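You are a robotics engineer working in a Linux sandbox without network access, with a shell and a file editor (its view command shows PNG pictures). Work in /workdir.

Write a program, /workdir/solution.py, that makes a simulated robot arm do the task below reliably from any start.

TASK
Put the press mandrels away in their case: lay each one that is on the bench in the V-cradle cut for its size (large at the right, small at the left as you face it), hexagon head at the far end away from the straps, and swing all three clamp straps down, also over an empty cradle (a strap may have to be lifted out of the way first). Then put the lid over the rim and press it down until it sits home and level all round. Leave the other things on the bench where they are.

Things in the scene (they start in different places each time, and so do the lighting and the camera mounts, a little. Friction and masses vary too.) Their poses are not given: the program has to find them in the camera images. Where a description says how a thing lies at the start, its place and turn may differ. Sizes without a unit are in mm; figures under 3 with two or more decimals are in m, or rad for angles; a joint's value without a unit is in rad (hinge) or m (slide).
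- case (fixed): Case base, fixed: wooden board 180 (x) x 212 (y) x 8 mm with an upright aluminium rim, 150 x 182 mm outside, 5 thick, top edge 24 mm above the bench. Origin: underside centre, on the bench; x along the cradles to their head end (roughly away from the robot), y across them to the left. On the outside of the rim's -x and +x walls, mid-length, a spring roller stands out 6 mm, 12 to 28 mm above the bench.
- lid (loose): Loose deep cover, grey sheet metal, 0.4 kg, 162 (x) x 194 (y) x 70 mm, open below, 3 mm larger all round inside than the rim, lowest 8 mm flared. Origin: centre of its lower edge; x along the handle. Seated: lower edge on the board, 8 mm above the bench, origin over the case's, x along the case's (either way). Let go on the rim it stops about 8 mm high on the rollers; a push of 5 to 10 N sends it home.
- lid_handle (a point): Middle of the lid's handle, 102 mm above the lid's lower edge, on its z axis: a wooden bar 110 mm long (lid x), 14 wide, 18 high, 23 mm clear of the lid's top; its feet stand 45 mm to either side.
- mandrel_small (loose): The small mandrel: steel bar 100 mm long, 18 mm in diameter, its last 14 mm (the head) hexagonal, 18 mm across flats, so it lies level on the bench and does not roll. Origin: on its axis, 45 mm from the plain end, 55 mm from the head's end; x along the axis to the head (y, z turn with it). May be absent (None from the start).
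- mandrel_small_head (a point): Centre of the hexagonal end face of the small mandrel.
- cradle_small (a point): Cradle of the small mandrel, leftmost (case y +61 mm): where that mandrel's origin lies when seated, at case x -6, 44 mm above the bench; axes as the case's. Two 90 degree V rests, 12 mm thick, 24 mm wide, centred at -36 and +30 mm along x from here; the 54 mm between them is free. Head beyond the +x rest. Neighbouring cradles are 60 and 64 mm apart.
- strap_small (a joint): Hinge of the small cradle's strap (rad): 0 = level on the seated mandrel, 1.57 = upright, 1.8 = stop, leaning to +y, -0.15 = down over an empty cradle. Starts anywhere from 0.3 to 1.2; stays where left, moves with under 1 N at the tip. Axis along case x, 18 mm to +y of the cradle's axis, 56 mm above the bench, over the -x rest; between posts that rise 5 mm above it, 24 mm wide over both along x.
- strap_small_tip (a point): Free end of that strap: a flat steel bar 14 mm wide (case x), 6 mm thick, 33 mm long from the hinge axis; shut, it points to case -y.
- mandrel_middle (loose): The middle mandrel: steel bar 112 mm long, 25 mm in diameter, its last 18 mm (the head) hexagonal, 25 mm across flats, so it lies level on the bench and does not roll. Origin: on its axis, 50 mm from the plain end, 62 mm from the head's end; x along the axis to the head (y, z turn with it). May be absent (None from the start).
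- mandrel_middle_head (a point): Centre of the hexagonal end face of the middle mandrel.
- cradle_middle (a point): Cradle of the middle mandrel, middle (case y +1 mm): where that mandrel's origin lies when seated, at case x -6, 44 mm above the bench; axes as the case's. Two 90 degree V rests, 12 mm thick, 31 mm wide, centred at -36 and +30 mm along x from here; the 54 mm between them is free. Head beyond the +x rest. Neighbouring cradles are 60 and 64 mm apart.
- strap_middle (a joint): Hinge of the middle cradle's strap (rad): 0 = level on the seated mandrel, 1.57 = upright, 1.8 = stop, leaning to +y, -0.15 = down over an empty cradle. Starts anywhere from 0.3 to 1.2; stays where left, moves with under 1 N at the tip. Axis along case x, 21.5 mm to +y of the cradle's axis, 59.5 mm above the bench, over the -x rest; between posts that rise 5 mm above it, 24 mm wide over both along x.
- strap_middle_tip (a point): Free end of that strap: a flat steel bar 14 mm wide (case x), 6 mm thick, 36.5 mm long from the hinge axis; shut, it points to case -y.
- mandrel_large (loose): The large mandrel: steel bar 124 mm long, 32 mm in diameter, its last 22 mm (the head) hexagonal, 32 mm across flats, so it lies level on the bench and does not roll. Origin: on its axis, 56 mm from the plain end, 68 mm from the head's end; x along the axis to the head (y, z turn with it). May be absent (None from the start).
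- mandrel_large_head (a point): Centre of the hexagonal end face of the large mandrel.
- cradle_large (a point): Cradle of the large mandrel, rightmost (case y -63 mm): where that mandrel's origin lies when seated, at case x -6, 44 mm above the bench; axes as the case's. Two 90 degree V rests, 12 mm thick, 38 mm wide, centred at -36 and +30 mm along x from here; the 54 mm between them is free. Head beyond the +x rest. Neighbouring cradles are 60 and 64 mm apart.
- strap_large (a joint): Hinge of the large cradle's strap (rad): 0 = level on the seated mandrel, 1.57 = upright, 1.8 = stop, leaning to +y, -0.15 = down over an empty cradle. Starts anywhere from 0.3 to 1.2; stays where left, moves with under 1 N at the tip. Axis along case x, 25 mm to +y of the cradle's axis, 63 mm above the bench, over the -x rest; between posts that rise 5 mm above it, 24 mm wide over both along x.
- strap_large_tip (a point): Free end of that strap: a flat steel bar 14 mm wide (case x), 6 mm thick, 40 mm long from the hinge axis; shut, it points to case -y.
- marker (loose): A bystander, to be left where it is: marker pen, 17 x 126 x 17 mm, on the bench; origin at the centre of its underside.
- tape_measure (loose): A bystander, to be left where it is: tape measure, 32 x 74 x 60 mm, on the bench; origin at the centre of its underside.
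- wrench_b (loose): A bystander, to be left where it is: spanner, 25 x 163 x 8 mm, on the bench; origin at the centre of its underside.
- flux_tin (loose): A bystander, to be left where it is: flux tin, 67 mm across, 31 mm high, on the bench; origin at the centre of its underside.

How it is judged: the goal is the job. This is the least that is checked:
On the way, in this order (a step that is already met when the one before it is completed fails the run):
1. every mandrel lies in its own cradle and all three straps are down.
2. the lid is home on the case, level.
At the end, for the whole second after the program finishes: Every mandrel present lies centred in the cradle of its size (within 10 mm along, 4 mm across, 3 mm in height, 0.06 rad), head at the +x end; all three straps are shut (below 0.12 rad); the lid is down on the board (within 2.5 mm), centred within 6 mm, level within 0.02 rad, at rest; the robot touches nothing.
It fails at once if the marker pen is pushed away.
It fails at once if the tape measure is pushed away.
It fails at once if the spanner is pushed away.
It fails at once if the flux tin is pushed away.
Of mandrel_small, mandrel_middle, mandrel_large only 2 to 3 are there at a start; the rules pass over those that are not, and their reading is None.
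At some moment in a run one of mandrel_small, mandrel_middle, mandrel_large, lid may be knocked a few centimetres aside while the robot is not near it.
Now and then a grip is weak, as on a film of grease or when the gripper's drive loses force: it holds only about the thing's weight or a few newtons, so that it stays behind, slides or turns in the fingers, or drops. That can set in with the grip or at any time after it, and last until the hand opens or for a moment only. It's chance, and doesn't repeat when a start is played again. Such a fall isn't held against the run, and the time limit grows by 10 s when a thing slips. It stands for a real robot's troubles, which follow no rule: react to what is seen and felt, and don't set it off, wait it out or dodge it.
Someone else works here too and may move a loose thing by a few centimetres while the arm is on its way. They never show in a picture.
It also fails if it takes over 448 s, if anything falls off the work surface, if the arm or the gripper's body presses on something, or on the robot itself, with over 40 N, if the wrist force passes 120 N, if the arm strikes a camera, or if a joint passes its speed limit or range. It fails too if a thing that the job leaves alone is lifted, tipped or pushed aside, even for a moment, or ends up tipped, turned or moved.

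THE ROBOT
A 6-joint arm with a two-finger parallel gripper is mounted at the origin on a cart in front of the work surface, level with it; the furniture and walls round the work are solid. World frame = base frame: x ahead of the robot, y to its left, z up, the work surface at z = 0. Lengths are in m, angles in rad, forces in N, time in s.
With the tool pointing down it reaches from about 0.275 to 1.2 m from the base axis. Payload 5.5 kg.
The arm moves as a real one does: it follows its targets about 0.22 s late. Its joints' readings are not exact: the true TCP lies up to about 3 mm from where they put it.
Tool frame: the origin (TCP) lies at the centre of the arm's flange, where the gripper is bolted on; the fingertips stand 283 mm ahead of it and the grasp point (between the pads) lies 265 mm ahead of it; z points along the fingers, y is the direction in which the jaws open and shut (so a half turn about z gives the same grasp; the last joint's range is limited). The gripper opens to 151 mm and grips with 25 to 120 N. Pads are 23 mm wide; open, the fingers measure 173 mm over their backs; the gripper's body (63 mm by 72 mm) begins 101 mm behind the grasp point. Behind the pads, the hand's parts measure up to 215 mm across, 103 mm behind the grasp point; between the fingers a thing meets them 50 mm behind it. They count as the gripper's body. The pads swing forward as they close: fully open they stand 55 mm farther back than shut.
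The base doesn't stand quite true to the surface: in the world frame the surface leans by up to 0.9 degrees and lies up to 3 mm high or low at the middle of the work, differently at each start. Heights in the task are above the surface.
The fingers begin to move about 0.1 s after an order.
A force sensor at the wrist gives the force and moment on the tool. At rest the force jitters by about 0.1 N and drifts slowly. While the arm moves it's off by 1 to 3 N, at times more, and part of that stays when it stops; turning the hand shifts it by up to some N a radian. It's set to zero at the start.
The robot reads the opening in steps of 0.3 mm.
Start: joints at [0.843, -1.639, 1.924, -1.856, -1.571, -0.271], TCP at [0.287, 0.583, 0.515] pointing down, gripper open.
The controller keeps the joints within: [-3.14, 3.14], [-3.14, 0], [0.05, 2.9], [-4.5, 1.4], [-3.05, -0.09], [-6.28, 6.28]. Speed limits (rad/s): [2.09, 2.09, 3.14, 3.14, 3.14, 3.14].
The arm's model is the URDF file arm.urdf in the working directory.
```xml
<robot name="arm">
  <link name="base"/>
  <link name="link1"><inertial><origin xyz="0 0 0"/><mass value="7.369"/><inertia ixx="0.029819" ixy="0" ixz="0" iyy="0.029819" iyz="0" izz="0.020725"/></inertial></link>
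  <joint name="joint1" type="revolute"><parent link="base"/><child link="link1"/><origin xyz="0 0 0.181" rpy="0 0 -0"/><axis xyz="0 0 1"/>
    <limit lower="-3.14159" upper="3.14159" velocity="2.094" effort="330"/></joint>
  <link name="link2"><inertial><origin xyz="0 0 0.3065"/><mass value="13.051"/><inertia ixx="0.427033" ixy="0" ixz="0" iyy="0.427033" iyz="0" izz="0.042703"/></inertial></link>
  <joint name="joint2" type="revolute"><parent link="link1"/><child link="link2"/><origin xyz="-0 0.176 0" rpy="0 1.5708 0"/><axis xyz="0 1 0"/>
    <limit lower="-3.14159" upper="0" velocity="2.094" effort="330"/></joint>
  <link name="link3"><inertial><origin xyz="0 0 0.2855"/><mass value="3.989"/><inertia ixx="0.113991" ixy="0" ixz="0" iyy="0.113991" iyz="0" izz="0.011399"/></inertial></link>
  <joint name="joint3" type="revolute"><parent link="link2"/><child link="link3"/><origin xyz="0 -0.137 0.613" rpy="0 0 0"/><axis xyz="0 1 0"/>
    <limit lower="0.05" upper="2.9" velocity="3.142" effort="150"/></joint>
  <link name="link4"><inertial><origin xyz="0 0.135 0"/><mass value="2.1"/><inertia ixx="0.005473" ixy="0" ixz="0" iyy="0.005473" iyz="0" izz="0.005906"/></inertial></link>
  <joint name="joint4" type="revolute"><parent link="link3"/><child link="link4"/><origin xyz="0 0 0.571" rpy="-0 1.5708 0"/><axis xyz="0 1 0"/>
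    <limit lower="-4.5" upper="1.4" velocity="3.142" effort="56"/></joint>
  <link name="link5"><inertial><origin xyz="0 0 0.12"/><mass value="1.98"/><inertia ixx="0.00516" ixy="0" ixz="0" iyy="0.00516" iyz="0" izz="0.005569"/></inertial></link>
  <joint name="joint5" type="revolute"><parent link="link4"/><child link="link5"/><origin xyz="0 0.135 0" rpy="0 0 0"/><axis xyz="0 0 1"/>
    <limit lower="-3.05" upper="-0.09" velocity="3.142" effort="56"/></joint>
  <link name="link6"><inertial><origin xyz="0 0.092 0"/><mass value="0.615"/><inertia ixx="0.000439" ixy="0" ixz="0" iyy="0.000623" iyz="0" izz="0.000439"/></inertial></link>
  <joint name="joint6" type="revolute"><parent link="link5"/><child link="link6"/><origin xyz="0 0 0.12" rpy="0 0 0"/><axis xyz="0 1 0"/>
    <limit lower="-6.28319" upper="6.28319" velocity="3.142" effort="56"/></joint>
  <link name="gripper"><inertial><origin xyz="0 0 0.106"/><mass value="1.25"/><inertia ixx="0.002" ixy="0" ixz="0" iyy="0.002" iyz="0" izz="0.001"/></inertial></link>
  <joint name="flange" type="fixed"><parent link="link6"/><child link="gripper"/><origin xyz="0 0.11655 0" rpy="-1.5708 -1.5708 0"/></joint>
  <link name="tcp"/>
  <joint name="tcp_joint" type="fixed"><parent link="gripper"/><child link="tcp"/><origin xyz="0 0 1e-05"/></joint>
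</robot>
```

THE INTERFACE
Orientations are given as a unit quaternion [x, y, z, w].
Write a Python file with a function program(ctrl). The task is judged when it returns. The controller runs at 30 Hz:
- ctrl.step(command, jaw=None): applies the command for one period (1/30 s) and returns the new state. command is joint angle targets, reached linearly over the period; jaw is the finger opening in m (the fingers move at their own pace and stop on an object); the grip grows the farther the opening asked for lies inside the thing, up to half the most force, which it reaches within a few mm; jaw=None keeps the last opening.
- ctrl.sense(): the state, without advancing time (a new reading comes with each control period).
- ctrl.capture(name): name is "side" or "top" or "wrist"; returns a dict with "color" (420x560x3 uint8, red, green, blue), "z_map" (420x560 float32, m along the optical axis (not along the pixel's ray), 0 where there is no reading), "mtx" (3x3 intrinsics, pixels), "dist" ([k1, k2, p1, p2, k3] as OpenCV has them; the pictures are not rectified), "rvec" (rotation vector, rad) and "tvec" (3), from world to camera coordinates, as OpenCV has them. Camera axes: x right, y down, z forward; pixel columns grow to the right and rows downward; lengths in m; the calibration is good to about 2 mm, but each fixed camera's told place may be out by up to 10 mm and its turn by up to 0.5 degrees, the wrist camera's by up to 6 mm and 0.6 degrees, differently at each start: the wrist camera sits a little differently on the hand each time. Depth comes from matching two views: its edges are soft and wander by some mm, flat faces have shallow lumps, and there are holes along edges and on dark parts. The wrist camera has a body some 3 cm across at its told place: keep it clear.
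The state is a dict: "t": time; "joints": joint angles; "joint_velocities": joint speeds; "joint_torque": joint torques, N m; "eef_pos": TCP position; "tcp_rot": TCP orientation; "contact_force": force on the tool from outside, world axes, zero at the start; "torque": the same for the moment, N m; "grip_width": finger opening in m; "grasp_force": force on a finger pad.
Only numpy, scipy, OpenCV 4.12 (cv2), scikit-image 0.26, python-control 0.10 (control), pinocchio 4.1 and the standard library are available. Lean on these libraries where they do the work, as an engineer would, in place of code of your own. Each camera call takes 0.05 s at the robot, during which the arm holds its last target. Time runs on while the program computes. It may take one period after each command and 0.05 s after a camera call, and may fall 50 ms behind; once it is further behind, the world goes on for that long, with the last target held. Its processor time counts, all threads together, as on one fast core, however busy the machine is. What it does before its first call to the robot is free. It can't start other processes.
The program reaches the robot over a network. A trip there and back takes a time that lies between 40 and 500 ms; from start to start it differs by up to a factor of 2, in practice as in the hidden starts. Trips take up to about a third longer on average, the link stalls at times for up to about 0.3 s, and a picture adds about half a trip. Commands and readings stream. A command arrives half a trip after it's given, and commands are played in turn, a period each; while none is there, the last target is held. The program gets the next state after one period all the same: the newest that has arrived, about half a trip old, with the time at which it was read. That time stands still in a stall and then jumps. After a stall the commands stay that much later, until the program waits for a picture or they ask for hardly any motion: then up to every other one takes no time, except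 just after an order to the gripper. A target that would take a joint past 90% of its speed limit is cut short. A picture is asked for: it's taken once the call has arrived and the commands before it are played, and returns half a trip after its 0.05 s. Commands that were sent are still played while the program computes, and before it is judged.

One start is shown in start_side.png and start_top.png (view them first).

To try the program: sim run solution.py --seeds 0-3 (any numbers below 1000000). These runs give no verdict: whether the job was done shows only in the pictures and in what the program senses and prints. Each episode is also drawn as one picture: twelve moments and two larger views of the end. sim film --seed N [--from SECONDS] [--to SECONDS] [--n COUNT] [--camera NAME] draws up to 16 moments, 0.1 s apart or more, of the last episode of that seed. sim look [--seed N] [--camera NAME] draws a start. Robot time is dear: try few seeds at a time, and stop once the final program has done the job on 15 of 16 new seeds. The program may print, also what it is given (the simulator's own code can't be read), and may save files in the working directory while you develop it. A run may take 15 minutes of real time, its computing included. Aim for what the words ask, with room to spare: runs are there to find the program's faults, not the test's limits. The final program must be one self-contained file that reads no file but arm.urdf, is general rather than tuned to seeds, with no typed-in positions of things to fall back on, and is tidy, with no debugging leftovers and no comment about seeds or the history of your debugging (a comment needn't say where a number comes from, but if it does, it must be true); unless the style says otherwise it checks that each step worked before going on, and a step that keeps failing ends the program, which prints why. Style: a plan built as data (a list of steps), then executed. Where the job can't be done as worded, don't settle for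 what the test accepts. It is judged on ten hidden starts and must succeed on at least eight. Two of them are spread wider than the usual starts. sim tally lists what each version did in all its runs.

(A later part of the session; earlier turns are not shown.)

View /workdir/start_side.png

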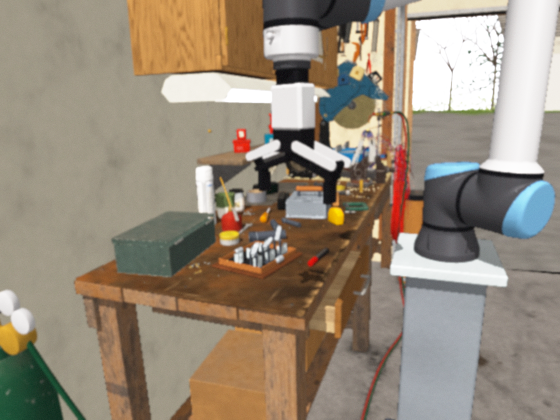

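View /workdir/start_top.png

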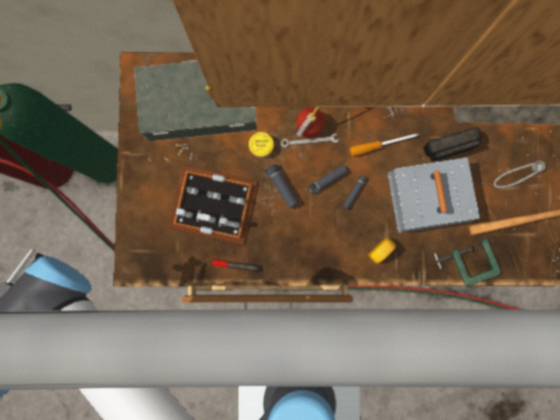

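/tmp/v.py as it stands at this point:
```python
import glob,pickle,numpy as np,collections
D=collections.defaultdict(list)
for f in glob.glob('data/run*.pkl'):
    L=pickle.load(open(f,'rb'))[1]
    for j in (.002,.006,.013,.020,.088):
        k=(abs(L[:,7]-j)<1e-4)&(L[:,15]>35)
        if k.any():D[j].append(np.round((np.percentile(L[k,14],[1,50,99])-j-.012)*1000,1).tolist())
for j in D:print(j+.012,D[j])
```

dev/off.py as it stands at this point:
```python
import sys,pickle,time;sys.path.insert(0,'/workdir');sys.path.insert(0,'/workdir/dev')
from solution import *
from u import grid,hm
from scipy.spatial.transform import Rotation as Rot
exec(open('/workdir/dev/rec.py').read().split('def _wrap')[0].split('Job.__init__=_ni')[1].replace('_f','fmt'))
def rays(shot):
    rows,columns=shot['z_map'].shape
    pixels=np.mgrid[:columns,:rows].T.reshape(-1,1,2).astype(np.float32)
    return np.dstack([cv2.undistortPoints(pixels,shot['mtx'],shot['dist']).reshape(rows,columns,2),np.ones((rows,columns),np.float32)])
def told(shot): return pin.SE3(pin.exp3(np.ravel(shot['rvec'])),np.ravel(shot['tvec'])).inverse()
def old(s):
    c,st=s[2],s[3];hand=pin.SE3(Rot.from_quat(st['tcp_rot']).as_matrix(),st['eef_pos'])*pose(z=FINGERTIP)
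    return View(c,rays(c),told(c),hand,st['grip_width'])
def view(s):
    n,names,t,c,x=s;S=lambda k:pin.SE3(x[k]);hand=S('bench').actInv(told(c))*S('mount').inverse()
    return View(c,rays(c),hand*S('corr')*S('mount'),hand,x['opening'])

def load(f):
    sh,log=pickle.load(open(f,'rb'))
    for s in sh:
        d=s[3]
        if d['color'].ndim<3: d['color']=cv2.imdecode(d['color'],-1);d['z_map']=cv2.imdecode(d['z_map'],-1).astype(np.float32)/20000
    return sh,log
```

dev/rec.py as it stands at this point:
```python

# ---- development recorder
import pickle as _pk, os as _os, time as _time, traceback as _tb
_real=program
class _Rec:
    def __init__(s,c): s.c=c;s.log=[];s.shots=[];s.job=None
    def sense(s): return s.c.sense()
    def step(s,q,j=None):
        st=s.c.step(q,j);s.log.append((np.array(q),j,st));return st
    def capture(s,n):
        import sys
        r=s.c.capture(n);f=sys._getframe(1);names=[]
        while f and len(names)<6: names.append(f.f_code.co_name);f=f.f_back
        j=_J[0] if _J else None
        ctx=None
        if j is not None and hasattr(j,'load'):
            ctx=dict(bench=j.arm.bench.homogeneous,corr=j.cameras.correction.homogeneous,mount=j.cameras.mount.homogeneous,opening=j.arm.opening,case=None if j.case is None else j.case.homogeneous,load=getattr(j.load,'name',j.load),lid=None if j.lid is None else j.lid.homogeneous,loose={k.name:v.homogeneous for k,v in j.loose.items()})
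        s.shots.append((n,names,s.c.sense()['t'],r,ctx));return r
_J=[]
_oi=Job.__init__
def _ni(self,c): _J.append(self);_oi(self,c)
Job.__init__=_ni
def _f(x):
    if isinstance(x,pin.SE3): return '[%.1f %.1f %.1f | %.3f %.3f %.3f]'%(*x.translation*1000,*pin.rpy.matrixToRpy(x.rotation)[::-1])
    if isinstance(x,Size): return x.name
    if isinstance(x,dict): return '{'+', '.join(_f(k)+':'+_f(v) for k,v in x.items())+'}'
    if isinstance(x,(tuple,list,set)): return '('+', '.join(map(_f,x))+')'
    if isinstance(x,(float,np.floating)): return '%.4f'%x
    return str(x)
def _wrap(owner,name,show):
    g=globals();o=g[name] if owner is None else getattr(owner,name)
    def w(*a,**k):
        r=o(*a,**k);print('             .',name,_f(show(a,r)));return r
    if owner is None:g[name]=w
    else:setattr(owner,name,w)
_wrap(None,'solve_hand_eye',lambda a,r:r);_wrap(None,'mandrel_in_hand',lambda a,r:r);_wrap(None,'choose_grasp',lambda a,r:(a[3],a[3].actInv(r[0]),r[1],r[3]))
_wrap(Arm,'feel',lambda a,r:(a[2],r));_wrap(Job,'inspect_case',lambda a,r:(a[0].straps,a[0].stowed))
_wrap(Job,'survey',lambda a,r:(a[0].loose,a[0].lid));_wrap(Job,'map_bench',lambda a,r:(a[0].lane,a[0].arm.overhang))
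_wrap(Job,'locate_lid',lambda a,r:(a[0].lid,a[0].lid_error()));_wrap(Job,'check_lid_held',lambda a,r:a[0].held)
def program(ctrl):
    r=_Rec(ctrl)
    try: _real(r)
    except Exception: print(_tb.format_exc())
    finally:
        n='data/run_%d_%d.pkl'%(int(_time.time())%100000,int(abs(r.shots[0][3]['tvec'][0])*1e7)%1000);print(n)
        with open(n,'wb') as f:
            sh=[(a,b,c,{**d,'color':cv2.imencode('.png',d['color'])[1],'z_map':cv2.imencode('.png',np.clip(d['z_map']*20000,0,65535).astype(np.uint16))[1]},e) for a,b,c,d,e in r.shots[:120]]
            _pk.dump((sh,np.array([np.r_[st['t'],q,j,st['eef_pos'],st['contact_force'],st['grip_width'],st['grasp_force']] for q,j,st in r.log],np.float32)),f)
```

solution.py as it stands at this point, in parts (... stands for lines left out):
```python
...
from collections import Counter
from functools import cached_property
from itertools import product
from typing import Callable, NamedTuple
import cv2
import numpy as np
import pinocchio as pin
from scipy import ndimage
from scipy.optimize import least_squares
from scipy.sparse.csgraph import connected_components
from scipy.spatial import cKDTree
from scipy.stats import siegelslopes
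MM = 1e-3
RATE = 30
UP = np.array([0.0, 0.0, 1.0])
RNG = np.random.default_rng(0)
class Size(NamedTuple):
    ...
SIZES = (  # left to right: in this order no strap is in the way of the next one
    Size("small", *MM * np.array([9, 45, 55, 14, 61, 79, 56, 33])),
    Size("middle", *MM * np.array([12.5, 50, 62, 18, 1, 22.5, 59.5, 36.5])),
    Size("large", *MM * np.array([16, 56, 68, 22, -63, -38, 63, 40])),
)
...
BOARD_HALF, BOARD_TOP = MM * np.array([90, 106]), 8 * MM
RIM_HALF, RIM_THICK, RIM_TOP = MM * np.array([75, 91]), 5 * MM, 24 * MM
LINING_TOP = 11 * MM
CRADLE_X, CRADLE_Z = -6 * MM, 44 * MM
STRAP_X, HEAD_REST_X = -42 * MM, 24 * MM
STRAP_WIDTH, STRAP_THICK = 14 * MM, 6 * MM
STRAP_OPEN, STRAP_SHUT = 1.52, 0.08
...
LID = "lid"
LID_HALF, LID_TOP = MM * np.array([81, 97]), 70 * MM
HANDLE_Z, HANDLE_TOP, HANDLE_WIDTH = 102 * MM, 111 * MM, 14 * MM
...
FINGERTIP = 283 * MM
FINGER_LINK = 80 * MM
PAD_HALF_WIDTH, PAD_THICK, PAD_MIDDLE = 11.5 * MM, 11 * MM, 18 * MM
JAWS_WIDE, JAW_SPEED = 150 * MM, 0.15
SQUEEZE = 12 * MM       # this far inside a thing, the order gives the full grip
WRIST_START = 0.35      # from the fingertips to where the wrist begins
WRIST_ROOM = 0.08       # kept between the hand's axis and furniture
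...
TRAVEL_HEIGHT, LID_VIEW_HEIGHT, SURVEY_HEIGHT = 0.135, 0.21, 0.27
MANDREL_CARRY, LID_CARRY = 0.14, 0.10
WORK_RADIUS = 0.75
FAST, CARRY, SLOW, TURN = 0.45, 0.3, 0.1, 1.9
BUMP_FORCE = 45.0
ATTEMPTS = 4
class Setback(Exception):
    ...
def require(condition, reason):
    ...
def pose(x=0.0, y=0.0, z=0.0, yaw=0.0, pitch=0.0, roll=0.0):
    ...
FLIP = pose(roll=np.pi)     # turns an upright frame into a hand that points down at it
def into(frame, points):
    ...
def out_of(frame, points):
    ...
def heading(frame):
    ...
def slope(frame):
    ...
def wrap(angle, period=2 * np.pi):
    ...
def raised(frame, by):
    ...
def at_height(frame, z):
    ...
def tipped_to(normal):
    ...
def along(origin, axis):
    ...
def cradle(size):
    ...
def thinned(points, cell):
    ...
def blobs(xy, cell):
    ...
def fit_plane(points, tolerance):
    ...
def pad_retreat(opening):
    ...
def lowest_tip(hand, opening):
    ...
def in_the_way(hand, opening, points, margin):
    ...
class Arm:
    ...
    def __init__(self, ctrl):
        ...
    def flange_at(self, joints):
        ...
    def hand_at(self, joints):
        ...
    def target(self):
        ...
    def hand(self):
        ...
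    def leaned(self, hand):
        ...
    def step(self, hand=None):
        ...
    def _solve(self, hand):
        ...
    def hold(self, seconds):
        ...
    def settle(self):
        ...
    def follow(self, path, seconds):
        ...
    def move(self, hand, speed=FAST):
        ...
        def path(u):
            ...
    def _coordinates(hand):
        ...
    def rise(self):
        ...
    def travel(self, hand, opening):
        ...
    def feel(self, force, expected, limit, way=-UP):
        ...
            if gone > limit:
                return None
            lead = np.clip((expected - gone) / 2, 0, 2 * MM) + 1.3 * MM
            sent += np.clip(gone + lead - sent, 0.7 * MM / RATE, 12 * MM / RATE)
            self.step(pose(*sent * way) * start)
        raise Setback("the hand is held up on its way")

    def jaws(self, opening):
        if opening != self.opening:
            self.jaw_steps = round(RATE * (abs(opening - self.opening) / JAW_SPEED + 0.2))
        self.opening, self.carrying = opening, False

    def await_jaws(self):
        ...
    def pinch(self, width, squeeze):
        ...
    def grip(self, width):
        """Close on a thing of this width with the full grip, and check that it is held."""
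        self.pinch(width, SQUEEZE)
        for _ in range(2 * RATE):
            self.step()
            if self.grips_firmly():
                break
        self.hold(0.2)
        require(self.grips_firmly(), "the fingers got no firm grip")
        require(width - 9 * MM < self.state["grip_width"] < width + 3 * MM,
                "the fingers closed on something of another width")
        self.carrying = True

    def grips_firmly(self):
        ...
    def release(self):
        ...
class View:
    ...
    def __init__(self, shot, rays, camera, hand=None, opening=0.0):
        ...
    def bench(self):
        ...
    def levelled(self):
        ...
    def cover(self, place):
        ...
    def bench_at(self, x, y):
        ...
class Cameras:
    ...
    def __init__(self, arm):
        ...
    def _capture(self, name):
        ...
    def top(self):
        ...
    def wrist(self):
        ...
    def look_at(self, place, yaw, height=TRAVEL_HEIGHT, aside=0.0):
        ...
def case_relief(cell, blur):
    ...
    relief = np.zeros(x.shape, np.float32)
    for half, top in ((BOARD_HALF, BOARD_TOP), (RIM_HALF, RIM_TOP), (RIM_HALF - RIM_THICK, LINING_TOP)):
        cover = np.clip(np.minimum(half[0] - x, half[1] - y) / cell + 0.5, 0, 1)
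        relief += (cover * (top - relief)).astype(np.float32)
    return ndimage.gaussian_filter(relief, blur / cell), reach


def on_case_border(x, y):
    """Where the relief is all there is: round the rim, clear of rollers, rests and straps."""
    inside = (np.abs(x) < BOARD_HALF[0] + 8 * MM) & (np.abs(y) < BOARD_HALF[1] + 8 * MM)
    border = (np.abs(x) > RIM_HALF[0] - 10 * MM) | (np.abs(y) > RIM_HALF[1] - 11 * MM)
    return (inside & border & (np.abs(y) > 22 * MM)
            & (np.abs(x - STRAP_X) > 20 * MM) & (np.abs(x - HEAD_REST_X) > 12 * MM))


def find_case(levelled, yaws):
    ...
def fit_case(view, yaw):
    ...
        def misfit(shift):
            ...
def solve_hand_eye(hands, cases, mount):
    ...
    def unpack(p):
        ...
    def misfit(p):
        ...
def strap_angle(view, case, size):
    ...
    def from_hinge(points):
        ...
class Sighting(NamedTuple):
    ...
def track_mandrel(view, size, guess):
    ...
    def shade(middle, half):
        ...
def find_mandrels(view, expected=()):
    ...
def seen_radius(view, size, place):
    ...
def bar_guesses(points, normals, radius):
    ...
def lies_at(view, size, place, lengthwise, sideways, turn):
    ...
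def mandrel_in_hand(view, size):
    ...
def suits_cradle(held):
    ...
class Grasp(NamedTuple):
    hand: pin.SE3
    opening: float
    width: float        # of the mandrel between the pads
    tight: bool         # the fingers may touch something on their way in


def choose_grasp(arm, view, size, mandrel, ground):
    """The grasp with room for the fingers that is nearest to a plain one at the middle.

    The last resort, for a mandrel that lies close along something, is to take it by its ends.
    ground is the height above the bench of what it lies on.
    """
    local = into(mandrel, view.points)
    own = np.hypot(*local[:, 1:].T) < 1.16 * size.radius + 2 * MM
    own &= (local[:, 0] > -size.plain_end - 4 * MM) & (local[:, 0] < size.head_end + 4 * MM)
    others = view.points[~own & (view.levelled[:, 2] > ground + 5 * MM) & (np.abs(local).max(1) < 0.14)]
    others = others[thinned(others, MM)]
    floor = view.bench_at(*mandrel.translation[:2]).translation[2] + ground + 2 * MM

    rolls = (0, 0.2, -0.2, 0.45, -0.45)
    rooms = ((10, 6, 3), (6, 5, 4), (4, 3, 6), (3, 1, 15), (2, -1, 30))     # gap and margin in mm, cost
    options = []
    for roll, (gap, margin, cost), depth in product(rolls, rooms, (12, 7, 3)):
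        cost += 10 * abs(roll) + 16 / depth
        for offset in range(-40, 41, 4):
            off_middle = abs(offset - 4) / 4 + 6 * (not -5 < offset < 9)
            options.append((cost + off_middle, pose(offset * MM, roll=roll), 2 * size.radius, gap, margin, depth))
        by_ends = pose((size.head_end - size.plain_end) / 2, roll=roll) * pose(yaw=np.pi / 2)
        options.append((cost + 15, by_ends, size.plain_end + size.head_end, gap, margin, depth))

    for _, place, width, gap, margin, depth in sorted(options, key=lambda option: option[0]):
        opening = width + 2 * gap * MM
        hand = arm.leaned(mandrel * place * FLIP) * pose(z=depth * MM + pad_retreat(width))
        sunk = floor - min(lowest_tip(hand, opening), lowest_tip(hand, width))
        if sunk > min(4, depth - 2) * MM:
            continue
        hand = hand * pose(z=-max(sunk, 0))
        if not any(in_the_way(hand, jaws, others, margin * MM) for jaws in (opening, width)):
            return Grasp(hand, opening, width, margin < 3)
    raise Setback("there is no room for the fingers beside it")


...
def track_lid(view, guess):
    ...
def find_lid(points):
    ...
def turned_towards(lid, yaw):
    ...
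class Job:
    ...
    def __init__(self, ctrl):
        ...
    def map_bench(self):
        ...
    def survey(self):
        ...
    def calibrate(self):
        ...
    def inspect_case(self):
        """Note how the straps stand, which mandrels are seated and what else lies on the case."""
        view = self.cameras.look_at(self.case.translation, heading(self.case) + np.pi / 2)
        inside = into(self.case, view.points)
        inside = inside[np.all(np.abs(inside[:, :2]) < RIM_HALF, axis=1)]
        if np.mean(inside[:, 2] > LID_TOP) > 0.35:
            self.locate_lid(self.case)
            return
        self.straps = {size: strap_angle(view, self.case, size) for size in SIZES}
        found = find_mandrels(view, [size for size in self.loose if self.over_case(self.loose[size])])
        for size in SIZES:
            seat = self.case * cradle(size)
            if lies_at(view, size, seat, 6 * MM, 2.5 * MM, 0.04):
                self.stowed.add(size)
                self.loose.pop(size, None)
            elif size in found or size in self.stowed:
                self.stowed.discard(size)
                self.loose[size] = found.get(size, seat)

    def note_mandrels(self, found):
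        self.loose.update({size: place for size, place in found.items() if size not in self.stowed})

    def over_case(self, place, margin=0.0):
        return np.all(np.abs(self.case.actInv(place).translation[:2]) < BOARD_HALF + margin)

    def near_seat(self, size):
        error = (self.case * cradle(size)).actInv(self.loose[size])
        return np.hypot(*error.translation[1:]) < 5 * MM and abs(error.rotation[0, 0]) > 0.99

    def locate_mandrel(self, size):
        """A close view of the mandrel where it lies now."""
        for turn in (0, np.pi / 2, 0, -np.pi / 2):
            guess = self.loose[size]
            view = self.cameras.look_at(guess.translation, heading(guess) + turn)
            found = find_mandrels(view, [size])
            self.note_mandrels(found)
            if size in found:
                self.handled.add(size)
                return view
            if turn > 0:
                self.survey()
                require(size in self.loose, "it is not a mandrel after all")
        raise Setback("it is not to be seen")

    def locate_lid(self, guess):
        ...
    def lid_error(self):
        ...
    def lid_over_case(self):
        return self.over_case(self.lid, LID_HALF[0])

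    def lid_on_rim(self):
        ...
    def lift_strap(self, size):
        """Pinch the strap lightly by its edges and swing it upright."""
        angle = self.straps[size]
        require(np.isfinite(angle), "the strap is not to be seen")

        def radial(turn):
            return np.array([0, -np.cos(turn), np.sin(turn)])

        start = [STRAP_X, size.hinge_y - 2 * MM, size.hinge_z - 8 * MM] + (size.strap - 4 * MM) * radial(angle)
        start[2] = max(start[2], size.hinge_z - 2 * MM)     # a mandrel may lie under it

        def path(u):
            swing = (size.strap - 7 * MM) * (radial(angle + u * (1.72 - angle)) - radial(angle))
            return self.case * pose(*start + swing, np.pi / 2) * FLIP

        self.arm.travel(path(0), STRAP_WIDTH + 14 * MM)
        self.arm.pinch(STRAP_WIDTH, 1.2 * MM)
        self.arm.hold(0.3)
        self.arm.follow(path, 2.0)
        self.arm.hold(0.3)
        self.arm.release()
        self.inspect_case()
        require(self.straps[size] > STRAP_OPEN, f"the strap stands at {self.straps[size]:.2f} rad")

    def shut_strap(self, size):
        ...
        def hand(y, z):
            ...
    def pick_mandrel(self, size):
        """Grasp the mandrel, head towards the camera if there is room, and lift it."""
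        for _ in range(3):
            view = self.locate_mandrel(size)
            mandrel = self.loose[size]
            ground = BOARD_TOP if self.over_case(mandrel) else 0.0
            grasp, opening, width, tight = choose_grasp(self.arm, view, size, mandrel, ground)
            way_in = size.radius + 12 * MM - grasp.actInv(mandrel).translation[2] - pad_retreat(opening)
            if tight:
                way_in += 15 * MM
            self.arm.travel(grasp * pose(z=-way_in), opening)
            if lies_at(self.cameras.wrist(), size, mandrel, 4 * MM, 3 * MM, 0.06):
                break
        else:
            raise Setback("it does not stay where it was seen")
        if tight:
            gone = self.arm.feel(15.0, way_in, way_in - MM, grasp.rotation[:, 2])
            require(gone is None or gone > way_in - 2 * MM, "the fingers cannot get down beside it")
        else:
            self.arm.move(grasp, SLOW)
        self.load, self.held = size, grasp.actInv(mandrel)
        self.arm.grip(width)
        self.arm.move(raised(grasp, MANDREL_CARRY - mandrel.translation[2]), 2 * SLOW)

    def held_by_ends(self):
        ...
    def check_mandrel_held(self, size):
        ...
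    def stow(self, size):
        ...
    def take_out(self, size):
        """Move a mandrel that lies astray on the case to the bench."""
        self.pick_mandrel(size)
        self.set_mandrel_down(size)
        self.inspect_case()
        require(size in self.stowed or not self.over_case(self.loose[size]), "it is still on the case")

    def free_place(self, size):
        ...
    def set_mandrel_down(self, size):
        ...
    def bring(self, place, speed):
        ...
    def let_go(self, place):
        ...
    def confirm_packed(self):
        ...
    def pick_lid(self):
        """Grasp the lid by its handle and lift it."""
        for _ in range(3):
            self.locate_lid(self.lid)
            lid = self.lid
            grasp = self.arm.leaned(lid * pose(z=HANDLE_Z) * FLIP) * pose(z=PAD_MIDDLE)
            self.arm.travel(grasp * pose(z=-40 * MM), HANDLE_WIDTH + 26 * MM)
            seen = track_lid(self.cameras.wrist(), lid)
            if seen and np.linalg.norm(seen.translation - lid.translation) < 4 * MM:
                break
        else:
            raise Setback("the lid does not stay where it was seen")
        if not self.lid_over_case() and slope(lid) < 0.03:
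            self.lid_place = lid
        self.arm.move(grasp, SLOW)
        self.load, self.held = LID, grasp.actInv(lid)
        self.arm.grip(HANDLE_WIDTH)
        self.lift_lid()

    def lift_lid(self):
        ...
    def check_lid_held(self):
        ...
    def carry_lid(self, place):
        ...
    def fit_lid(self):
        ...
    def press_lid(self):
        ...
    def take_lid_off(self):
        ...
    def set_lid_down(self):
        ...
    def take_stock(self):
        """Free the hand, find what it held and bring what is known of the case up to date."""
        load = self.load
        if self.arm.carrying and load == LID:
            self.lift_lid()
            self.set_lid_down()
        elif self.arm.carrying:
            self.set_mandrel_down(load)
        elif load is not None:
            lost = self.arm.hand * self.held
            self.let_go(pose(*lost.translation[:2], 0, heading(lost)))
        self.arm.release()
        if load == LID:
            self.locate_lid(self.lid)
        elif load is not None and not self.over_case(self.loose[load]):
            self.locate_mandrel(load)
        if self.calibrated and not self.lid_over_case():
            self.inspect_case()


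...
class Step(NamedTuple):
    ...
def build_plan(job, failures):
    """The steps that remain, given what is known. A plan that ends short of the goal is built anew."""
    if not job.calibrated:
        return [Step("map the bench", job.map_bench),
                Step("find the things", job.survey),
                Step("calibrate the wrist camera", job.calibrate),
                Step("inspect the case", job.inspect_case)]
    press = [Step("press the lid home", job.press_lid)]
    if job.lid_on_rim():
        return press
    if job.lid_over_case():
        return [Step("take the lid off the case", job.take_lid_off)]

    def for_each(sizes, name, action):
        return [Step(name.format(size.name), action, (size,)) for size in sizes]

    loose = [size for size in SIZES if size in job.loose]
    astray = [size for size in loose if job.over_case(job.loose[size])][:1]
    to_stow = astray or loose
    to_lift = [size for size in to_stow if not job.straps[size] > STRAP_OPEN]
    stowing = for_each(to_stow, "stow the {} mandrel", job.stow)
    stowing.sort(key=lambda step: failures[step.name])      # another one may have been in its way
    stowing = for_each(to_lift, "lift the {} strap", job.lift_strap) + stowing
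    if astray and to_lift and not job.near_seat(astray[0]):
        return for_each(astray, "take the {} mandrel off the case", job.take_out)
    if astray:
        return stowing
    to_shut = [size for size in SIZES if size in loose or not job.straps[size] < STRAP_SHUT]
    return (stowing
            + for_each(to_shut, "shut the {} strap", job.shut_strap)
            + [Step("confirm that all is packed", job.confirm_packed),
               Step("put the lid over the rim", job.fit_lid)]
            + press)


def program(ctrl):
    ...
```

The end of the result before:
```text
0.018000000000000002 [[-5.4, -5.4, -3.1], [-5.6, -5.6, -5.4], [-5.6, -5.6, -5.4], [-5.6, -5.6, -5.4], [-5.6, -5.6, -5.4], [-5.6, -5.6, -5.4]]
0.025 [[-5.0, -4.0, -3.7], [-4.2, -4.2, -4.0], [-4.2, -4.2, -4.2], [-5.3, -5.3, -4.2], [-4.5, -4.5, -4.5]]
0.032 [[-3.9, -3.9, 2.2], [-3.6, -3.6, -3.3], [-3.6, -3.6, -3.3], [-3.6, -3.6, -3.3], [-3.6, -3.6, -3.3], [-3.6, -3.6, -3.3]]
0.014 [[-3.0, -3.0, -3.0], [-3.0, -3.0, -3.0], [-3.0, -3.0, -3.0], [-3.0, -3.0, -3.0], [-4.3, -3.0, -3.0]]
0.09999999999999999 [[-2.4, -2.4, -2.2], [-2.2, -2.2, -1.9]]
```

```bash
cd /workdir; grep -c "rest_points\|def lift_off" solution.py; python3 - <<'E'
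s=open('solution.py').read()
def rep(a,b):
    global s
    assert s.count(a)==1,a
    s=s.replace(a,b)
rep('''width - 9 * MM < self.state["grip_width"] < width + 3 * MM''','''width - 9 * MM < self.state["grip_width"] < width''')
rep("range(-40, 41, 4)","range(-40, 33, 4)")
rep('''def on_case_border(''','''def rest_points():
    """Points on the faces of the six V rests, in the case's frame."""
    return np.array([(x + dx, size.cradle_y + dy, CRADLE_Z - np.sqrt(2) * size.radius + abs(dy))
                     for size, x in product(SIZES, (STRAP_X, HEAD_REST_X))
                     for dx in MM * np.arange(-6, 7)
                     for dy in np.linspace(-1, 1, 41) * (size.radius + 3 * MM)])


def on_case_border(''')
rep("def choose_grasp(arm, view, size, mandrel, ground):","def choose_grasp(arm, view, case, size, mandrel):")
rep('''    ground is the height above the bench of what it lies on.
    """
    local = into(mandrel, view.points)
''','''    """
    ground = BOARD_TOP if lies_over(case, mandrel) else 0.0
    local = into(mandrel, view.points)
''')
rep('''    others = others[thinned(others, MM)]
''','''    others = np.vstack([others[thinned(others, MM)], out_of(case, rest_points())])
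''')
rep('''            ground = BOARD_TOP if self.over_case(mandrel) else 0.0
            grasp, opening, width, tight = choose_grasp(self.arm, view, size, mandrel, ground)
''','''            grasp, opening, width, tight = choose_grasp(self.arm, view, self.case, size, mandrel)
''')
rep('''def rest_points():''','''def lies_over(case, place, margin=0.0):
    return np.all(np.abs(case.actInv(place).translation[:2]) < BOARD_HALF + margin)


def rest_points():''')
rep('''    def over_case(self, place, margin=0.0):
        return np.all(np.abs(self.case.actInv(place).translation[:2]) < BOARD_HALF + margin)
''','''    def on_case(self, size):
        return size in self.loose and lies_over(self.case, self.loose[size])
''')
rep("[size for size in self.loose if self.over_case(self.loose[size])]","[size for size in SIZES if self.on_case(size)]")
rep("require(size in self.stowed or not self.over_case(self.loose[size]),","require(not self.on_case(size),")
rep("elif load is not None and not self.over_case(self.loose[load]):","elif load is not None and not self.on_case(load):")
rep("if job.over_case(job.loose[size])][:1]","if job.on_case(size)][:1]")
rep("return self.over_case(self.lid, LID_HALF[0])","return lies_over(self.case, self.lid, LID_HALF[0])")
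rep('''        self.arm.grip(width)
        self.arm.move(raised(grasp, MANDREL''','''        self.arm.grip(width)
        if self.on_case(size):
            self.arm.lift_off()
        self.arm.move(raised(grasp, MANDREL''')
rep('''        self.arm.grip(HANDLE_WIDTH)
''','''        self.arm.grip(HANDLE_WIDTH)
        if self.lid_over_case():
            self.arm.lift_off()
''')
rep('''    def jaws(self, opening):''','''    def lift_off(self):
        """Lift the load a little, gently, and give it up if it turns out to be stuck."""
        if self.feel(35.0, 0.0, 5 * MM, UP) is not None:
            self.carrying = False
            raise Setback("it is stuck")

    def jaws(self, opening):''')
rep("size.hinge_z - 2 * MM)     # a mandrel","size.hinge_z - MM)     # a mandrel")
open('solution.py','w').write(s)
s=open('dev/rec.py').read()
rep("(a[3],a[3].actInv(r[0])","(a[4],a[4].actInv(r[0])")
open('dev/rec.py','w').write(s)
E
grep -n "over_case" solution.py
cat > /tmp/v.py <<'E'
import sys,glob;sys.path.insert(0,'dev')
from off import *
class C:
    def sense(s):return dict(joints=np.array([0.843, -1.639, 1.924, -1.856, -1.571, -0.271]),grip_width=.15)
a=Arm(C());a.overhang=(.624,.154,.52)
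for f,k,t0,t1 in [('24704_152',2,133,139),('24704_152',1,97,103),('23428_146',0,86,91),('25103_146',0,84,90),('25103_146',1,129,135)]:
  sh,L=load(f'data/run_{f}.pkl');k=SIZES[k]
  for i,s in enumerate(sh):
    if t0<s[2]<t1 and 'locate_mandrel' in s[1]:
        v=view(s);F=find_mandrels(v,[k]);c=pin.SE3(s[4]['case'])
        if k in F:
            g=choose_grasp(a,v,c,k,F[k]);print(f,fmt(c.actInv(F[k])),fmt(F[k].actInv(g[0])),g[1:])
E
python3 /tmp/v.py; sed -n '/^class Job/,$p' solution.py
```

```text
0
1019:    def lid_over_case(self):
1192:        if not self.lid_over_case() and slope(lid) < 0.03:
1197:        if self.lid_over_case():
1256:        require(not self.lid_over_case(), "the lid is still on the case")
1284:        if self.calibrated and not self.lid_over_case():
1306:    if job.lid_over_case():
24704_152 [13.2 -62.8 44.0 | -0.003 -0.002 0.000] [-16.0 -0.0 -13.6 | 0.000 0.000 3.142] (np.float64(0.052000000000000005), np.float64(0.032), False)
24704_152 [2.1 1.2 43.8 | 0.000 -0.007 -0.000] [-4.0 0.0 -13.0 | 0.000 -0.000 3.142] (np.float64(0.045), np.float64(0.025), False)
23428_146 [42.9 6.3 16.2 | -1.325 -0.014 0.000] [-28.0 -0.0 -6.2 | 0.000 0.000 3.142] (np.float64(0.024), np.float64(0.018000000000000002), True)
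23428_146 [43.0 6.6 16.4 | -1.314 -0.006 0.000] [-32.0 0.0 -6.8 | 0.000 0.000 3.142] (np.float64(0.024), np.float64(0.018000000000000002), True)
25103_146 [47.9 19.0 16.4 | -1.490 -0.004 0.000] [4.9 -3.5 -20.3 | 1.571 0.170 -3.138] (np.float64(0.10800000000000001), np.float64(0.1), False)
25103_146 [12.7 -35.2 41.7 | 0.434 0.037 0.000] [-16.0 -0.0 -8.0 | 0.000 -0.000 3.142] (np.float64(0.033), np.float64(0.025), False)
class Job:
    """What the robot knows of the scene, and the steps it can take."""

    def __init__(self, ctrl):
        self.arm = Arm(ctrl)
        self.cameras = Cameras(self.arm)
        self.lane = None        # x of the line along which the bench is searched, and its ends in y
        self.clutter = None     # points of the things that stay on the bench
        self.surveys = 0
        self.case = None
        self.calibrated = False
        self.straps = {}        # size -> hinge angle
        self.loose = {}         # size -> pose, for the mandrels that are still to be stowed
        self.stowed = set()
        self.handled = set()    # the mandrels that have been seen from close by
        self.lid = None
        self.lid_place = None   # where the lid last stood on the bench
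        self.load = None        # the size of the mandrel in the fingers, or LID
        self.held = None        # its pose in the hand

    # ---- looking

    def map_bench(self):
        """From above: how far the bench reaches and what hangs over it."""
        points = self.cameras.top().points
        level = points[(np.abs(points[:, 2]) < 0.035) & (points[:, 0] > 0.2)]
        require(len(level) > 5000, "the top camera does not show the bench")
        bench = level[next(blobs(level[:, :2], 8 * MM))]
        front = np.percentile(bench[:, 0], 0.2)
        right, left = np.percentile(bench[bench[:, 0] < front + 0.3, 1], [0.2, 99.8])
        x, y, z = points.T
        above = points[(z > 0.4) & (z < 1.0) & (x > front + 0.15) & (y < left)]
        if len(above) > 500:
            x = np.percentile(above[:, 0], 2)
            face = above[above[:, 0] < x + 0.03]
            fittings = 0.06     # allowance for what is fixed under it, out of the camera's sight
            self.arm.overhang = (x, np.percentile(face[:, 1], 99.9), face[:, 2].min() - fittings)
        lane = min(front + 0.2, self.arm.overhang[0] - 0.11)
        reach = np.sqrt(WORK_RADIUS ** 2 - lane ** 2)
        self.lane = (lane, min(left, reach) - 0.12, max(right, -reach) + 0.12)

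    def survey(self):
        """Pass the wrist camera along the bench to find the case, the lid and the loose mandrels."""
        lane, left, right = self.lane
        self.surveys += 1       # two passes in a row stop at different places
        stops = np.linspace(left, right, int((left - right) / 0.145) + 2 + (self.surveys + 1) % 2)
        if self.arm.target.translation[1] < (left + right) / 2:
            stops = stops[::-1]
        found, clouds = {}, []
        for y in stops:
            self.arm.travel(pose(lane, y, SURVEY_HEIGHT, np.pi / 2) * FLIP, JAWS_WIDE)
            view = self.cameras.wrist()
            found.update(find_mandrels(view))
            clouds.append(view.levelled[np.abs(view.levelled[:, 2]) < 0.25][::2])
        cloud = np.vstack(clouds)
        if self.case is None:
            self.case = find_case(cloud, np.arange(-1.0, 1.01, 0.05))
        self.lid = find_lid(cloud) or self.lid
        self.loose = {size: place for size, place in self.loose.items() if size in self.handled}
        self.note_mandrels(found)
        clutter = cloud[cloud[:, 2] > 5 * MM]
        clutter = clutter[thinned(clutter, 4 * MM)]
        for size, place in found.items():
            reach = [size.head_end + 8 * MM, size.radius + 8 * MM, size.radius + 12 * MM]
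            clutter = clutter[np.any(np.abs(into(place, clutter)) > reach, axis=1)]
        self.clutter = clutter
        require(self.lid is not None, "the lid is not to be seen")

    def calibrate(self):
        """Find the wrist camera's true place from views of the case and a touch on its rim."""
        place, yaw = self.case.translation, heading(self.case)
        hands, cases = [], []
        for turn, aside in ((np.pi / 2, 0), (0, -0.06), (0, 0.06), (-np.pi / 2, 0)):
            view = self.cameras.look_at(place, yaw + turn, TRAVEL_HEIGHT + 0.01, aside)
            hands.append(view.hand)
            cases.append(fit_case(view, heading(cases[0]) if cases else yaw))
        correction, case, misfit = solve_hand_eye(hands, cases, self.cameras.mount)
        require(misfit < 1.5 * MM, "the views of the case do not agree")

        doubt = 9 * MM
        self.arm.travel(case * pose(48 * MM, RIM_HALF[1] - RIM_THICK / 2, RIM_TOP + doubt) * FLIP, 0.0)
        gone = self.arm.feel(3.0, 0.0, 2 * doubt)
        require(gone is not None, "the fingers did not find the rim")
        self.cameras.correction = pose(z=gone - doubt) * correction * self.cameras.correction
        case = case * pose(z=doubt - gone)

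        x, y, _ = case.translation
        bench = pin.SE3(tipped_to(case.rotation[:, 2]), case.translation) * pose(-x, -y)
        self.arm.bench, self.case = self.arm.bench * bench, bench.actInv(case)
        self.calibrated = True

    def inspect_case(self):
        """Note how the straps stand, which mandrels are seated and what else lies on the case."""
        view = self.cameras.look_at(self.case.translation, heading(self.case) + np.pi / 2)
        inside = into(self.case, view.points)
        inside = inside[np.all(np.abs(inside[:, :2]) < RIM_HALF, axis=1)]
        if np.mean(inside[:, 2] > LID_TOP) > 0.35:
            self.locate_lid(self.case)
            return
        self.straps = {size: strap_angle(view, self.case, size) for size in SIZES}
        found = find_mandrels(view, [size for size in SIZES if self.on_case(size)])
        for size in SIZES:
            seat = self.case * cradle(size)
            if lies_at(view, size, seat, 6 * MM, 2.5 * MM, 0.04):
                self.stowed.add(size)
                self.loose.pop(size, None)
            elif size in found or size in self.stowed:
                self.stowed.discard(size)
                self.loose[size] = found.get(size, seat)

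    def note_mandrels(self, found):
        self.loose.update({size: place for size, place in found.items() if size not in self.stowed})

    def on_case(self, size):
        return size in self.loose and lies_over(self.case, self.loose[size])

    def near_seat(self, size):
        error = (self.case * cradle(size)).actInv(self.loose[size])
        return np.hypot(*error.translation[1:]) < 5 * MM and abs(error.rotation[0, 0]) > 0.99

    def locate_mandrel(self, size):
        """A close view of the mandrel where it lies now."""
        for turn in (0, np.pi / 2, 0, -np.pi / 2):
            guess = self.loose[size]
            view = self.cameras.look_at(guess.translation, heading(guess) + turn)
            found = find_mandrels(view, [size])
            self.note_mandrels(found)
            if size in found:
                self.handled.add(size)
                return view
            if turn > 0:
                self.survey()
                require(size in self.loose, "it is not a mandrel after all")
        raise Setback("it is not to be seen")

    def locate_lid(self, guess):
        """A close view of the lid where it is now."""
        for search in (False, False, True, False):
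            if search:
                self.survey()
                guess = self.lid
            view = self.cameras.look_at(guess.translation, wrap(heading(guess), np.pi), LID_VIEW_HEIGHT)
            guess = find_lid(view.points) or guess
            lid = track_lid(view, guess)
            if lid is not None:
                self.lid = turned_towards(lid, heading(view.hand))
                return view
            raised_points = view.points[(view.points[:, 2] > 0.05) & view.grey]
            if len(raised_points) > 3000:
                guess = pose(*np.median(raised_points[:, :2], axis=0), 0, heading(guess))
        raise Setback("the lid is not to be seen")

    def lid_error(self):
        """The lid's offset, turn, height and slope relative to its home on the case."""
        error = self.case.actInv(self.lid)
        return (np.hypot(*error.translation[:2]), abs(wrap(heading(error), np.pi)),
                error.translation[2] - BOARD_TOP, slope(error))

    def lid_over_case(self):
        return lies_over(self.case, self.lid, LID_HALF[0])

    def lid_on_rim(self):
        offset, turn, height, tilt = self.lid_error()
        return offset < 7 * MM and turn < 0.06 and height < 12 * MM and tilt < 0.12

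    # ---- straps

    def lift_strap(self, size):
        """Pinch the strap lightly by its edges and swing it upright."""
        angle = self.straps[size]
        require(np.isfinite(angle), "the strap is not to be seen")

        def radial(turn):
            return np.array([0, -np.cos(turn), np.sin(turn)])

        start = [STRAP_X, size.hinge_y - 2 * MM, size.hinge_z - 8 * MM] + (size.strap - 4 * MM) * radial(angle)
        start[2] = max(start[2], size.hinge_z - MM)     # a mandrel may lie under it

        def path(u):
            swing = (size.strap - 7 * MM) * (radial(angle + u * (1.72 - angle)) - radial(angle))
            return self.case * pose(*start + swing, np.pi / 2) * FLIP

        self.arm.travel(path(0), STRAP_WIDTH + 14 * MM)
        self.arm.pinch(STRAP_WIDTH, 1.2 * MM)
        self.arm.hold(0.3)
        self.arm.follow(path, 2.0)
        self.arm.hold(0.3)
        self.arm.release()
        self.inspect_case()
        require(self.straps[size] > STRAP_OPEN, f"the strap stands at {self.straps[size]:.2f} rad")

    def shut_strap(self, size):
        """Sweep the strap over with the shut fingers and press it down."""
        def hand(y, z):
            return self.case * pose(STRAP_X, size.hinge_y + y, size.hinge_z + z, np.pi / 2) * FLIP

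        over_tip = 8 * MM - size.strap
        self.arm.travel(hand(29 * MM, 14 * MM), 0.0)
        self.arm.move(hand(over_tip, 14 * MM), SLOW)
        self.arm.move(hand(over_tip, 6 * MM), SLOW)
        self.arm.feel(5.0, 3 * MM if size in self.stowed else 5 * MM, 8 * MM)
        self.inspect_case()
        require(self.straps[size] < STRAP_SHUT, f"the strap stands at {self.straps[size]:.2f} rad")

    # ---- mandrels

    def pick_mandrel(self, size):
        """Grasp the mandrel, head towards the camera if there is room, and lift it."""
        for _ in range(3):
            view = self.locate_mandrel(size)
            mandrel = self.loose[size]
            grasp, opening, width, tight = choose_grasp(self.arm, view, self.case, size, mandrel)
            way_in = size.radius + 12 * MM - grasp.actInv(mandrel).translation[2] - pad_retreat(opening)
            if tight:
                way_in += 15 * MM
            self.arm.travel(grasp * pose(z=-way_in), opening)
            if lies_at(self.cameras.wrist(), size, mandrel, 4 * MM, 3 * MM, 0.06):
                break
        else:
            raise Setback("it does not stay where it was seen")
        if tight:
            gone = self.arm.feel(15.0, way_in, way_in - MM, grasp.rotation[:, 2])
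            require(gone is None or gone > way_in - 2 * MM, "the fingers cannot get down beside it")
        else:
            self.arm.move(grasp, SLOW)
        self.load, self.held = size, grasp.actInv(mandrel)
        self.arm.grip(width)
        if self.on_case(size):
            self.arm.lift_off()
        self.arm.move(raised(grasp, MANDREL_CARRY - mandrel.translation[2]), 2 * SLOW)

    def held_by_ends(self):
        return abs(self.held.rotation[1, 0]) > 0.7

    def check_mandrel_held(self, size):
        require(not self.held_by_ends(), "it needs another grasp")
        held = mandrel_in_hand(self.cameras.wrist(), size)
        require(held is not None and suits_cradle(held), "it sits askew in the fingers")
        self.held = held

    def stow(self, size):
        require(self.straps[size] > STRAP_OPEN, "its strap is in the way")
        self.pick_mandrel(size)
        seat = self.case * cradle(size)
        self.check_mandrel_held(size)
        require(self.arm.grips_firmly(), "the grip has weakened")
        self.bring(at_height(seat, MANDREL_CARRY), CARRY)
        self.bring(raised(seat, 15 * MM), 2 * SLOW)
        self.check_mandrel_held(size)
        gap = 5 * MM
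        self.bring(raised(seat, gap), SLOW)
        gone = self.arm.feel(4.0, gap - MM, gap + 2 * MM)
        require(gone is None or gone > gap - 4 * MM, "it met something above its seat")
        self.let_go(seat)
        self.inspect_case()
        require(size in self.stowed, "it does not lie true in its cradle")

    def take_out(self, size):
        """Move a mandrel that lies astray on the case to the bench."""
        self.pick_mandrel(size)
        self.set_mandrel_down(size)
        self.inspect_case()
        require(not self.on_case(size), "it is still on the case")

    def free_place(self, size):
        """A pose on the bench with room for this mandrel and the fingers."""
        spine = np.outer(np.linspace(-0.05, 0.06, 5), [1, 0, 0])
        others = [out_of(place, spine) for s, place in self.loose.items() if s != size]
        tree = cKDTree(np.vstack([self.clutter, *others])[:, :2])
        lane, left, right = self.lane
        here = self.arm.target.translation
        places = [pose(x, y, size.radius, yaw) for x, y, yaw in product(
            lane + np.arange(-0.1, 0.05, 0.02), np.arange(right, left, 0.02), np.pi * np.arange(-1, 3) / 4)]
        room = tree.query([out_of(place, spine)[:, :2] for place in places])[0].min(1)
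        away = np.array([np.linalg.norm(place.translation - here) for place in places])
        return places[np.argmax(np.minimum(room, 0.07) - 0.02 * away)]

    def set_mandrel_down(self, size):
        """Lay the held mandrel on a free part of the bench, however it hangs in the fingers."""
        self.arm.rise()
        seen = self.held if self.held_by_ends() else mandrel_in_hand(self.cameras.wrist(), size)
        self.held = seen or self.held
        place = self.free_place(size)
        level = (place * self.held.inverse()).rotation
        tilt = pin.log3(tipped_to(-level[:, 2]))
        excess = max(0.0, 1 - 0.4 / (np.linalg.norm(tilt) + 1e-9))     # the hand tilts by 0.4 rad at most
        lying = pin.SE3(pin.exp3(-excess * tilt) @ place.rotation, place.translation)
        hang = size.head_end * (abs(lying.rotation[2, 0]) if seen else 1)
        lowest = max(size.radius, -lowest_tip(at_height(lying, 0) * self.held.inverse(), self.arm.width + 10 * MM))
        gap = 8 * MM
        self.bring(at_height(lying, (self.arm.target * self.held).translation[2]), CARRY)
        self.bring(at_height(lying, lowest + hang + gap), 1.5 * SLOW)
        self.arm.feel(4.0, hang + gap - MM, hang + gap + 2 * MM)
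        self.let_go(place)

    def bring(self, place, speed):
        """Move the held thing to this pose."""
        self.arm.move(place * self.held.inverse(), speed)

    def let_go(self, place):
        """Open the fingers, withdraw them and note about where the thing is left."""
        if self.load == LID:
            self.lid = place
        else:
            self.loose[self.load] = place
        self.load = None
        self.arm.release()
        self.arm.move(self.arm.target * pose(z=-0.04), 2 * SLOW)

    def confirm_packed(self):
        self.inspect_case()
        require(not self.loose, "a mandrel is not in its cradle")
        require(all(angle < STRAP_SHUT for angle in self.straps.values()), "a strap is not down")
        if len(self.stowed) < len(SIZES):
            self.survey()
            require(not self.loose, "another mandrel lies on the bench")

    # ---- the lid

    def pick_lid(self):
        """Grasp the lid by its handle and lift it."""
        for _ in range(3):
            self.locate_lid(self.lid)
            lid = self.lid
            grasp = self.arm.leaned(lid * pose(z=HANDLE_Z) * FLIP) * pose(z=PAD_MIDDLE)
            self.arm.travel(grasp * pose(z=-40 * MM), HANDLE_WIDTH + 26 * MM)
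            seen = track_lid(self.cameras.wrist(), lid)
            if seen and np.linalg.norm(seen.translation - lid.translation) < 4 * MM:
                break
        else:
            raise Setback("the lid does not stay where it was seen")
        if not self.lid_over_case() and slope(lid) < 0.03:
            self.lid_place = lid
        self.arm.move(grasp, SLOW)
        self.load, self.held = LID, grasp.actInv(lid)
        self.arm.grip(HANDLE_WIDTH)
        if self.lid_over_case():
            self.arm.lift_off()
        self.lift_lid()

    def lift_lid(self):
        lid = self.arm.target * self.held
        rise = LID_CARRY + np.hypot(*LID_HALF) * slope(lid) - lid.translation[2]
        self.bring(raised(lid, max(rise, 0.0)), 1.5 * SLOW)
        self.check_lid_held()

    def check_lid_held(self):
        view = self.cameras.wrist()
        lid = track_lid(view, view.hand * self.held)
        require(lid is not None, "the lid sits askew in the fingers")
        self.held = view.hand.actInv(lid)

    def carry_lid(self, place):
        """Take the lid to above this place, turning it in the first half of the way."""
        above = at_height(place, LID_CARRY)
        x, y, _ = (above.translation + self.arm.target.translation) / 2
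        self.bring(pose(min(x, self.lane[0]), y, LID_CARRY, heading(place)), CARRY)
        self.bring(above, CARRY)
        self.check_lid_held()
        self.bring(above, SLOW)

    def fit_lid(self):
        self.pick_lid()
        home = turned_towards(self.case * pose(z=BOARD_TOP), heading(self.lid))
        self.carry_lid(home)
        gap = 22 * MM
        self.bring(raised(home, gap), SLOW)
        gone = self.arm.feel(18.0, gap - 6 * MM, gap + 2 * MM)
        require(gone is None or gone > gap - 11 * MM, "the lid caught on the rim")
        self.let_go(home)
        self.locate_lid(home)
        require(self.lid_on_rim(), "the lid does not sit over the rim")

    def press_lid(self):
        """Press on the handle, or where the lid stands highest, until it is home."""
        uphill = self.lid.actInv(self.case).rotation[:2, 2]
        spot = pose(z=HANDLE_TOP)
        if np.abs(uphill).max() > 0.012:
            x, y = np.sign(uphill)
            spot = pose(40 * MM * x, 0, HANDLE_TOP) if abs(uphill[0]) > abs(uphill[1]) else pose(0, 60 * MM * y, LID_TOP)
        gap, high = 4 * MM, max(self.lid_error()[2], 0)
        self.arm.travel(pose(*(self.lid * spot).translation + gap * UP, heading(self.lid)) * FLIP, 0.0)
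        self.arm.feel(22.0, gap + high, gap + 2 * high + 4 * MM)
        self.arm.move(raised(self.arm.target, 0.03), SLOW)
        self.locate_lid(self.lid)
        offset, _, height, tilt = self.lid_error()
        require(offset < 5 * MM and abs(height) < 1.5 * MM and tilt < 0.01,
                f"the lid is {offset / MM:.1f} mm aside, {height / MM:.1f} mm high, {tilt:.3f} rad off level")

    def take_lid_off(self):
        """Move a lid that lies askew on the case back to the bench."""
        require(self.lid_place is not None, "there is no place known for the lid")
        self.pick_lid()
        self.set_lid_down()
        self.inspect_case()
        require(not self.lid_over_case(), "the lid is still on the case")

    def set_lid_down(self):
        place = turned_towards(self.lid_place, heading(self.arm.target))
        self.carry_lid(place)
        gap = 10 * MM
        self.bring(raised(place, gap), SLOW)
        self.arm.feel(6.0, gap - MM, gap + 4 * MM)
        self.let_go(place)

    # ---- setbacks

    def take_stock(self):
        """Free the hand, find what it held and bring what is known of the case up to date."""
        load = self.load
        if self.arm.carrying and load == LID:
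            self.lift_lid()
            self.set_lid_down()
        elif self.arm.carrying:
            self.set_mandrel_down(load)
        elif load is not None:
            lost = self.arm.hand * self.held
            self.let_go(pose(*lost.translation[:2], 0, heading(lost)))
        self.arm.release()
        if load == LID:
            self.locate_lid(self.lid)
        elif load is not None and not self.on_case(load):
            self.locate_mandrel(load)
        if self.calibrated and not self.lid_over_case():
            self.inspect_case()


# ------------------------------------------------------------------------------ the plan

class Step(NamedTuple):
    name: str
    action: Callable
    arguments: tuple = ()


def build_plan(job, failures):
    """The steps that remain, given what is known. A plan that ends short of the goal is built anew."""
    if not job.calibrated:
        return [Step("map the bench", job.map_bench),
                Step("find the things", job.survey),
                Step("calibrate the wrist camera", job.calibrate),
                Step("inspect the case", job.inspect_case)]
    press = [Step("press the lid home", job.press_lid)]
    if job.lid_on_rim():
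        return press
    if job.lid_over_case():
        return [Step("take the lid off the case", job.take_lid_off)]

    def for_each(sizes, name, action):
        return [Step(name.format(size.name), action, (size,)) for size in sizes]

    loose = [size for size in SIZES if size in job.loose]
    astray = [size for size in loose if job.on_case(size)][:1]
    to_stow = astray or loose
    to_lift = [size for size in to_stow if not job.straps[size] > STRAP_OPEN]
    stowing = for_each(to_stow, "stow the {} mandrel", job.stow)
    stowing.sort(key=lambda step: failures[step.name])      # another one may have been in its way
    stowing = for_each(to_lift, "lift the {} strap", job.lift_strap) + stowing
    if astray and to_lift and not job.near_seat(astray[0]):
        return for_each(astray, "take the {} mandrel off the case", job.take_out)
    if astray:
        return stowing
    to_shut = [size for size in SIZES if size in loose or not job.straps[size] < STRAP_SHUT]
    return (stowing
            + for_each(to_shut, "shut the {} strap", job.shut_strap)
            + [Step("confirm that all is packed", job.confirm_packed),
               Step("put the lid over the rim", job.fit_lid)]
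            + press)


def program(ctrl):
    job = Job(ctrl)
    failures = Counter()
    plan = build_plan(job, failures)
    while True:
        step = plan.pop(0)
        print(f"{job.arm.state['t']:6.1f} s  {step.name}")
        try:
            step.action(*step.arguments)
        except Setback as setback:
            failures[step.name] += 1
            print(f"          setback: {setback}")
            if failures[step.name] >= ATTEMPTS:
                print(f"Stopped: could not {step.name} in {ATTEMPTS} attempts ({setback}).")
                return
            plan = [Step("take stock", job.take_stock)]
            continue
        if step.action == job.press_lid:
            job.arm.settle()
            print("Done: the mandrels are strapped in and the lid is home.")
            return
        plan = plan or build_plan(job, failures)
```

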